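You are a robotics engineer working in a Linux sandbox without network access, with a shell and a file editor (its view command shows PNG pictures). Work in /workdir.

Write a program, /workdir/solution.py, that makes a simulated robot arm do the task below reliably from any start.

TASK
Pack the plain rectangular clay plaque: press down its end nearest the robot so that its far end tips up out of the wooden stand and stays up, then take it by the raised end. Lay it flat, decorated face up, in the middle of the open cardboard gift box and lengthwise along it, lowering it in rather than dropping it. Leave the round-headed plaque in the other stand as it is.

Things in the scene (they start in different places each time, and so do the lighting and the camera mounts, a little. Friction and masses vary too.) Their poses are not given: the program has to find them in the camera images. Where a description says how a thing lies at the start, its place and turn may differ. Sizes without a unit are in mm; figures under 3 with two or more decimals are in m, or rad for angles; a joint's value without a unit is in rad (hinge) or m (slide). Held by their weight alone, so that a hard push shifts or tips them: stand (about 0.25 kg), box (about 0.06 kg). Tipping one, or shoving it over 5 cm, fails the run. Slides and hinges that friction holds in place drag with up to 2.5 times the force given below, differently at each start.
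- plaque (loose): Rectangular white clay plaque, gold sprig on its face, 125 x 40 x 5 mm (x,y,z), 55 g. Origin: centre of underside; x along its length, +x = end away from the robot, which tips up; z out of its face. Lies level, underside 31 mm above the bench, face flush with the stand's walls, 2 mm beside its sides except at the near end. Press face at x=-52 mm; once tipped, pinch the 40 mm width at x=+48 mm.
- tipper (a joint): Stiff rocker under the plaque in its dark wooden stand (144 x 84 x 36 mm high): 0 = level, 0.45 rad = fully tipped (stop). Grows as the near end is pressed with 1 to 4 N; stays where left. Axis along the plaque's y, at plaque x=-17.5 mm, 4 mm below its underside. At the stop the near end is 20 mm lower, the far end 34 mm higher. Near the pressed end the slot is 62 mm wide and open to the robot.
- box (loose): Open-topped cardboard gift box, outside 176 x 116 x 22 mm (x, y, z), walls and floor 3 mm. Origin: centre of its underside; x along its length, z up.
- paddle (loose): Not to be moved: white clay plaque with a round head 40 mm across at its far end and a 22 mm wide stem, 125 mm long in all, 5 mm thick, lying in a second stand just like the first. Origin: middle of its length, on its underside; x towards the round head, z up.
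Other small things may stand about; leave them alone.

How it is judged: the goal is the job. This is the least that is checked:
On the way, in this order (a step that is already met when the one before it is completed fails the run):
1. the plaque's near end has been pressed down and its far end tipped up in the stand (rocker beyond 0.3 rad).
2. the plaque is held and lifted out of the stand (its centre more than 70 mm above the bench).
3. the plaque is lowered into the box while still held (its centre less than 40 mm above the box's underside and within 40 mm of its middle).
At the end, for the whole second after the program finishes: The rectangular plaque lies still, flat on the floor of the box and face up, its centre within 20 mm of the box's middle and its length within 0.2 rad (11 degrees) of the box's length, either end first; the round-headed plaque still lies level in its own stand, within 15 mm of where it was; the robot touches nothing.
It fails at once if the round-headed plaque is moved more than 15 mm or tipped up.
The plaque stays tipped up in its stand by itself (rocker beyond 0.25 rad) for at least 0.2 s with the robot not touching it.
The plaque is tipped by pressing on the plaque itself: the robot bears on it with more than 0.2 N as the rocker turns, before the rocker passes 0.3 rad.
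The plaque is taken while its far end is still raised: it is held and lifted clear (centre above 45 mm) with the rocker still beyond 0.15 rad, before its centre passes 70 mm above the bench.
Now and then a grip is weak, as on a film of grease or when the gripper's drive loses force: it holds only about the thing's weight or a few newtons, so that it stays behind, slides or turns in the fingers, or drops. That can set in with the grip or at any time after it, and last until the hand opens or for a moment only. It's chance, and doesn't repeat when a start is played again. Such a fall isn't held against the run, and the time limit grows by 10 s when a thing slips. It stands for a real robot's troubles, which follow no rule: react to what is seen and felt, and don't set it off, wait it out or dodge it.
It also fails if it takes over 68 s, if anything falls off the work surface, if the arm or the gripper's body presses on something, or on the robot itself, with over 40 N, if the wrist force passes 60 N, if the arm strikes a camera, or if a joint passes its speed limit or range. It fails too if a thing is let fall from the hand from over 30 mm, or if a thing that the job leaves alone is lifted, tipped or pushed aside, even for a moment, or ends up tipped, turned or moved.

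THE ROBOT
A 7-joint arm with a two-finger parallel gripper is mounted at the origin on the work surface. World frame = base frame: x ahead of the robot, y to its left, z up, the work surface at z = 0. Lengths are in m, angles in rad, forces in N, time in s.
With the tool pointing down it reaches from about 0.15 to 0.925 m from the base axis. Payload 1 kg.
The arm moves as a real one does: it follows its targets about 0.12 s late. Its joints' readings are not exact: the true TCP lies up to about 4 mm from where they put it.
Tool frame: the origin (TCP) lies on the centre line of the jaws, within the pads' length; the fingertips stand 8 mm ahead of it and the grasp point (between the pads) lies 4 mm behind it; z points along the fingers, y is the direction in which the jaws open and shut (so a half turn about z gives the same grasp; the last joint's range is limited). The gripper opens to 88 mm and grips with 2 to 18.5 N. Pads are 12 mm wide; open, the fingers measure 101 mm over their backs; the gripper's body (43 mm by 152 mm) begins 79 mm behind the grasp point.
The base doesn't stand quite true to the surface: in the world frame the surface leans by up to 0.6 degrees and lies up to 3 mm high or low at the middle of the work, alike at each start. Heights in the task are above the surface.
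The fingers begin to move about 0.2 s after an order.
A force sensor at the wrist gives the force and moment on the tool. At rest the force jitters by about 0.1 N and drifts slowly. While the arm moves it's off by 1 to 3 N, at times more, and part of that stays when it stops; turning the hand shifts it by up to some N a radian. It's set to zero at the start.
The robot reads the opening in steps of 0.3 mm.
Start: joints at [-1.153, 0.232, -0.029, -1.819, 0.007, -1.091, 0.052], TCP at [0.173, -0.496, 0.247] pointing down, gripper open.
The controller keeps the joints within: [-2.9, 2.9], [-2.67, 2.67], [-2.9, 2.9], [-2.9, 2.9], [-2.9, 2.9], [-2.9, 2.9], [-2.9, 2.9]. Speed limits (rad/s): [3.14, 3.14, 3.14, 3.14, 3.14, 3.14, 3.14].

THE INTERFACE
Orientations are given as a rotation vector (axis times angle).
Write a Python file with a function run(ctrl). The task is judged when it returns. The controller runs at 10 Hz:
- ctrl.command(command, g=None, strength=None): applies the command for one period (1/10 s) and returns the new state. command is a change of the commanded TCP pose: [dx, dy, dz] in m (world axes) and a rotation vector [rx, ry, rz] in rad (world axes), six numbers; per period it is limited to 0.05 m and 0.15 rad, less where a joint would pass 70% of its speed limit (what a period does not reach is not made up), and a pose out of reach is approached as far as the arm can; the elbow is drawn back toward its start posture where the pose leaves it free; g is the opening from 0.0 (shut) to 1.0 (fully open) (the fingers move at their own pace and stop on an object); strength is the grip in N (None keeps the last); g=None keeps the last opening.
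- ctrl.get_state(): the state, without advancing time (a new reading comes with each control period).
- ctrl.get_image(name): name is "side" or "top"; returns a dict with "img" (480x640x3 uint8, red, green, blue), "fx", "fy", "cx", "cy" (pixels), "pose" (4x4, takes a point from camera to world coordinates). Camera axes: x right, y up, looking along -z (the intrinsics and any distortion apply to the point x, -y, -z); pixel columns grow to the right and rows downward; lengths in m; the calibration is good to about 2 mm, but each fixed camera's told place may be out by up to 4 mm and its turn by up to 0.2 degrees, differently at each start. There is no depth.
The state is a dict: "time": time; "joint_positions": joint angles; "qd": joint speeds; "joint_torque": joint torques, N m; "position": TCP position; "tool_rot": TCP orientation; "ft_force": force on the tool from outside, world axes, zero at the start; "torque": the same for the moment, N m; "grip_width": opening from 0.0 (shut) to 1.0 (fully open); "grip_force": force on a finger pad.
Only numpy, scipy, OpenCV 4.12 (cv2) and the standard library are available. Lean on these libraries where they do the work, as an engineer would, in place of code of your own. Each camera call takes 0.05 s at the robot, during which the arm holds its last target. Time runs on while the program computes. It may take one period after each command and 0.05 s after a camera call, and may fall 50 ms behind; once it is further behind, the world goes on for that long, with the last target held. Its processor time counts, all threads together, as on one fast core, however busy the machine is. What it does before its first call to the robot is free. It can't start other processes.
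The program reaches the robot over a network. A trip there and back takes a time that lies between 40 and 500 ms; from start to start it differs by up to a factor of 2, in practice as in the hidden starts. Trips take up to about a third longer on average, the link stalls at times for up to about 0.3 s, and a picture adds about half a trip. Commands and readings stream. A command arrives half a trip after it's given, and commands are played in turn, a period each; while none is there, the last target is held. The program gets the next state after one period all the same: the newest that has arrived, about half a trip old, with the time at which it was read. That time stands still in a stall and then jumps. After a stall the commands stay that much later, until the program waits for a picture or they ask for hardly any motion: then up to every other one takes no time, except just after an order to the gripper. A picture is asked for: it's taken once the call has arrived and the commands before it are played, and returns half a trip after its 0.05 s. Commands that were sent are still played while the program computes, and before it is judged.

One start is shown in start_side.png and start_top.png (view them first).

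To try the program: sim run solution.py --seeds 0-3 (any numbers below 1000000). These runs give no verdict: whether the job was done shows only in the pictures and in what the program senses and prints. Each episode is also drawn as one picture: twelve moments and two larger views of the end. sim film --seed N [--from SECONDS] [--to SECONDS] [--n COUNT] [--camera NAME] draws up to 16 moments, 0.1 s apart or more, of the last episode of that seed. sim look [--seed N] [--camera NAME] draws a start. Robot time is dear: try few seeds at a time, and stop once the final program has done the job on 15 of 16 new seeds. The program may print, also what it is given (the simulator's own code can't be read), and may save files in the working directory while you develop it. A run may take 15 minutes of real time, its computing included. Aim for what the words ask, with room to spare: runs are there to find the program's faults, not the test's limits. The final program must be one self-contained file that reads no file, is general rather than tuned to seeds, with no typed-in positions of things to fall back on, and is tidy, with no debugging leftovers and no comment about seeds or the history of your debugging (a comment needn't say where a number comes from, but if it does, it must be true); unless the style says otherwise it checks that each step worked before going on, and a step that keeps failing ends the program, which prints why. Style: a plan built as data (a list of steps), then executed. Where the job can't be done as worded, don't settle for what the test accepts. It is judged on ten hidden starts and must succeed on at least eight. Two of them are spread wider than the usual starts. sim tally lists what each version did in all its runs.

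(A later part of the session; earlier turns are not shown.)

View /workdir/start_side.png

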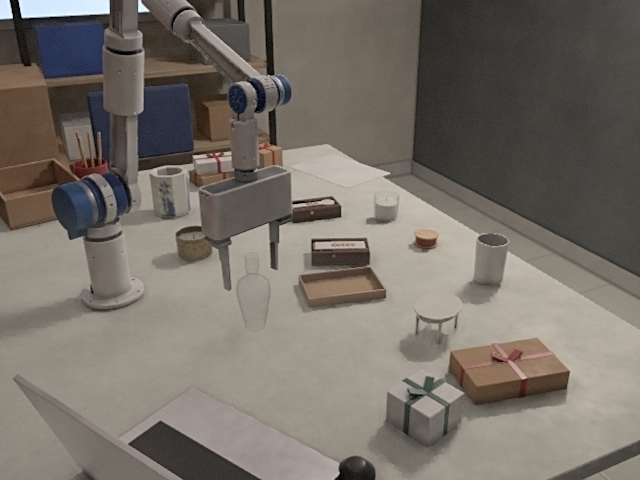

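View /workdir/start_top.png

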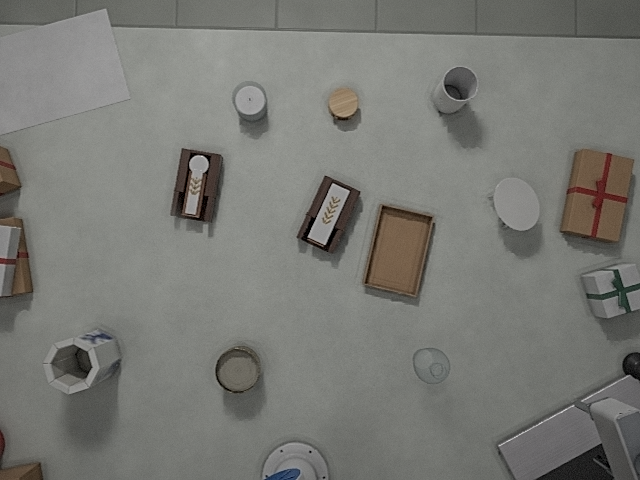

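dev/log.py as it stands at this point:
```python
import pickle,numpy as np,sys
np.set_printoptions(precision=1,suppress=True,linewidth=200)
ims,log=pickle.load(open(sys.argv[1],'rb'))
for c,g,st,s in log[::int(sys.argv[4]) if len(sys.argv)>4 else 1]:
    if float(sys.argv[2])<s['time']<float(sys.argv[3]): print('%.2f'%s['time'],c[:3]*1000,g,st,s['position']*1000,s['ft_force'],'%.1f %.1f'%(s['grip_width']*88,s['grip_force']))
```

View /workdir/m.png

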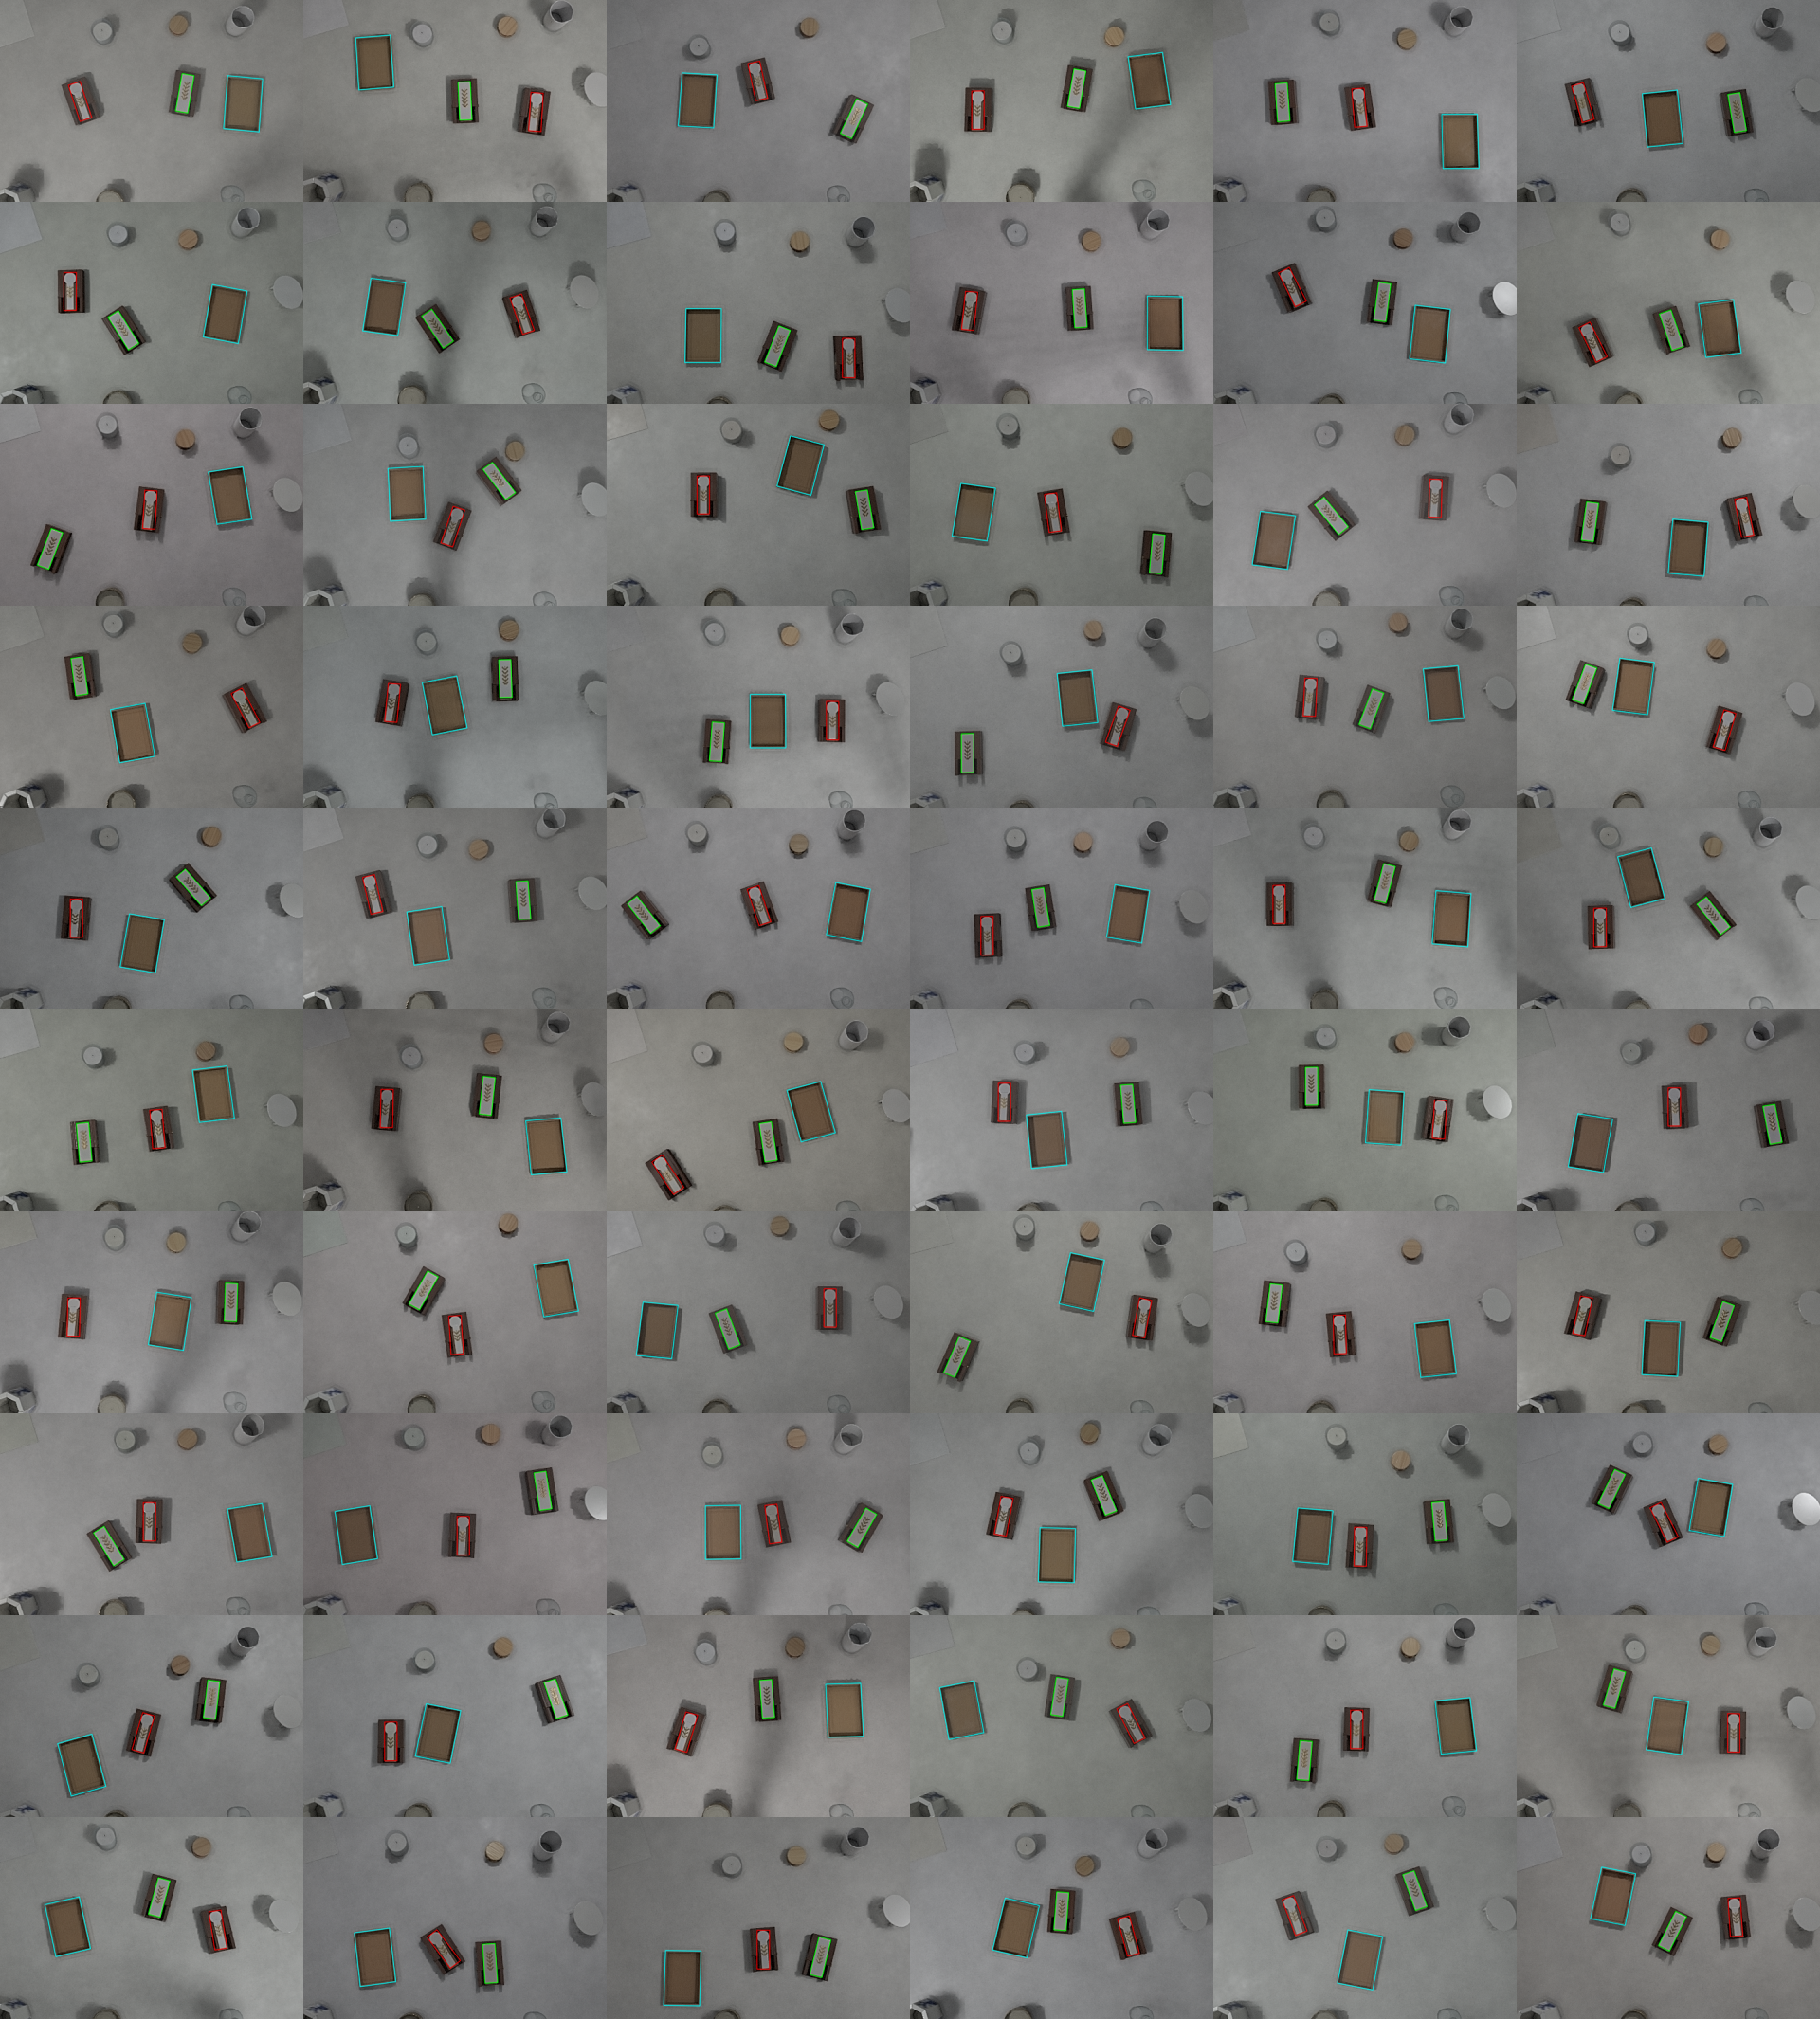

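```bash
cd /workdir; python3 dev/fits.py dev/rec/k_448516.pkl dev/rec/l_425590.pkl 2>&1 | tail -5; sim film --seed 7 --from 43 --to 49.6 --n 12 --camera side;  python3 dev/log.py dev/rec/l_425590.pkl 12 14
```

```text
Traceback (most recent call last):
  File "/workdir/dev/fits.py", line 26, in <module>
    pl=j.seen[0];print(f,k,round(time.process_time()-t,2),j.seen[1])
       ^^^^^^
AttributeError: 'Job' object has no attribute 'seen'
picture: /workdir/pics/part_4_7.png
12.07 [0. 0. 0.] None None [634.  -97.3  63.7] [ 0.2  0.1 -0.1] 39.6 18.5
12.17 [0. 0. 0.] None None [634.  -97.3  63.7] [ 0.4  0.1 -0.1] 39.6 18.5
12.27 [0. 0. 0.] None None [634.  -97.3  63.7] [0.2 0.1 0. ] 39.6 18.5
12.37 [0.  0.  1.5] None None [634.  -97.3  63.7] [0.2 0.1 0.2] 39.6 18.5
12.47 [0.  0.  3.9] None None [634.  -97.3  63.7] [-0.1  0.3 -0.2] 39.6 18.5
12.57 [0.  0.  6.6] None None [633.7 -97.2  64.3] [-0.1  0.2 -0.3] 39.6 18.5
12.67 [0.  0.  7.2] None None [633.1 -97.1  67.7] [-0.2  0.5 -0.7] 39.9 3.9
12.77 [ 0.   0.  -0.6] None None [633.6 -97.3  74.5] [-0.2  0.  -1.3] 39.2 18.7
12.87 [ 0.   0.  -1.4] None None [634.6 -97.4  81.3] [-0.2  0.2 -0.2] 39.2 18.5
12.97 [ 0.   0.  -2.6] None None [634.7 -97.4  82.6] [-0.2  0.2 -0.6] 39.2 18.5
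13.07 [ 0.   0.  -3.4] None None [635.  -97.4  82.5] [-0.3  0.5 -0.3] 39.2 18.5
13.17 [ 0.   0.  -3.9] None None [635.7 -97.4  80.4] [-0.5 -0.2 -0.2] 39.2 18.5
13.27 [ 0.   0.  -3.3] None None [635.2 -97.4  76.3] [-0.3  0.  -0.2] 39.2 18.5
13.37 [ 0.   0.  -2.3] None None [634.7 -97.4  72. ] [-0.7  0.2 -0.1] 39.2 18.5
13.47 [ 0.   0.  -1.3] None None [635.2 -97.5  68.9] [0.6 0.3 0.4] 39.2 18.5
13.57 [ 0.   0.  -0.5] None None [635.8 -97.7  67.2] [0.6 0.3 2.7] 39.2 18.5
13.67 [0. 0. 0.] None None [636.3 -97.8  66.3] [ 1.1 -0.   3.5] 39.2 18.5
13.77 [0. 0. 0.] None None [636.2 -97.7  65.7] [ 1.5 -0.1  3.5] 39.2 18.5
13.87 [0. 0. 0.] 0.6590909090909091 18.5 [635.5 -97.5  65. ] [1.4 0.  3.8] 39.2 18.5
13.97 [0. 0. 0.] None None [635.1 -97.4  64.6] [ 1.5 -0.1  3.9] 39.2 18.5
```

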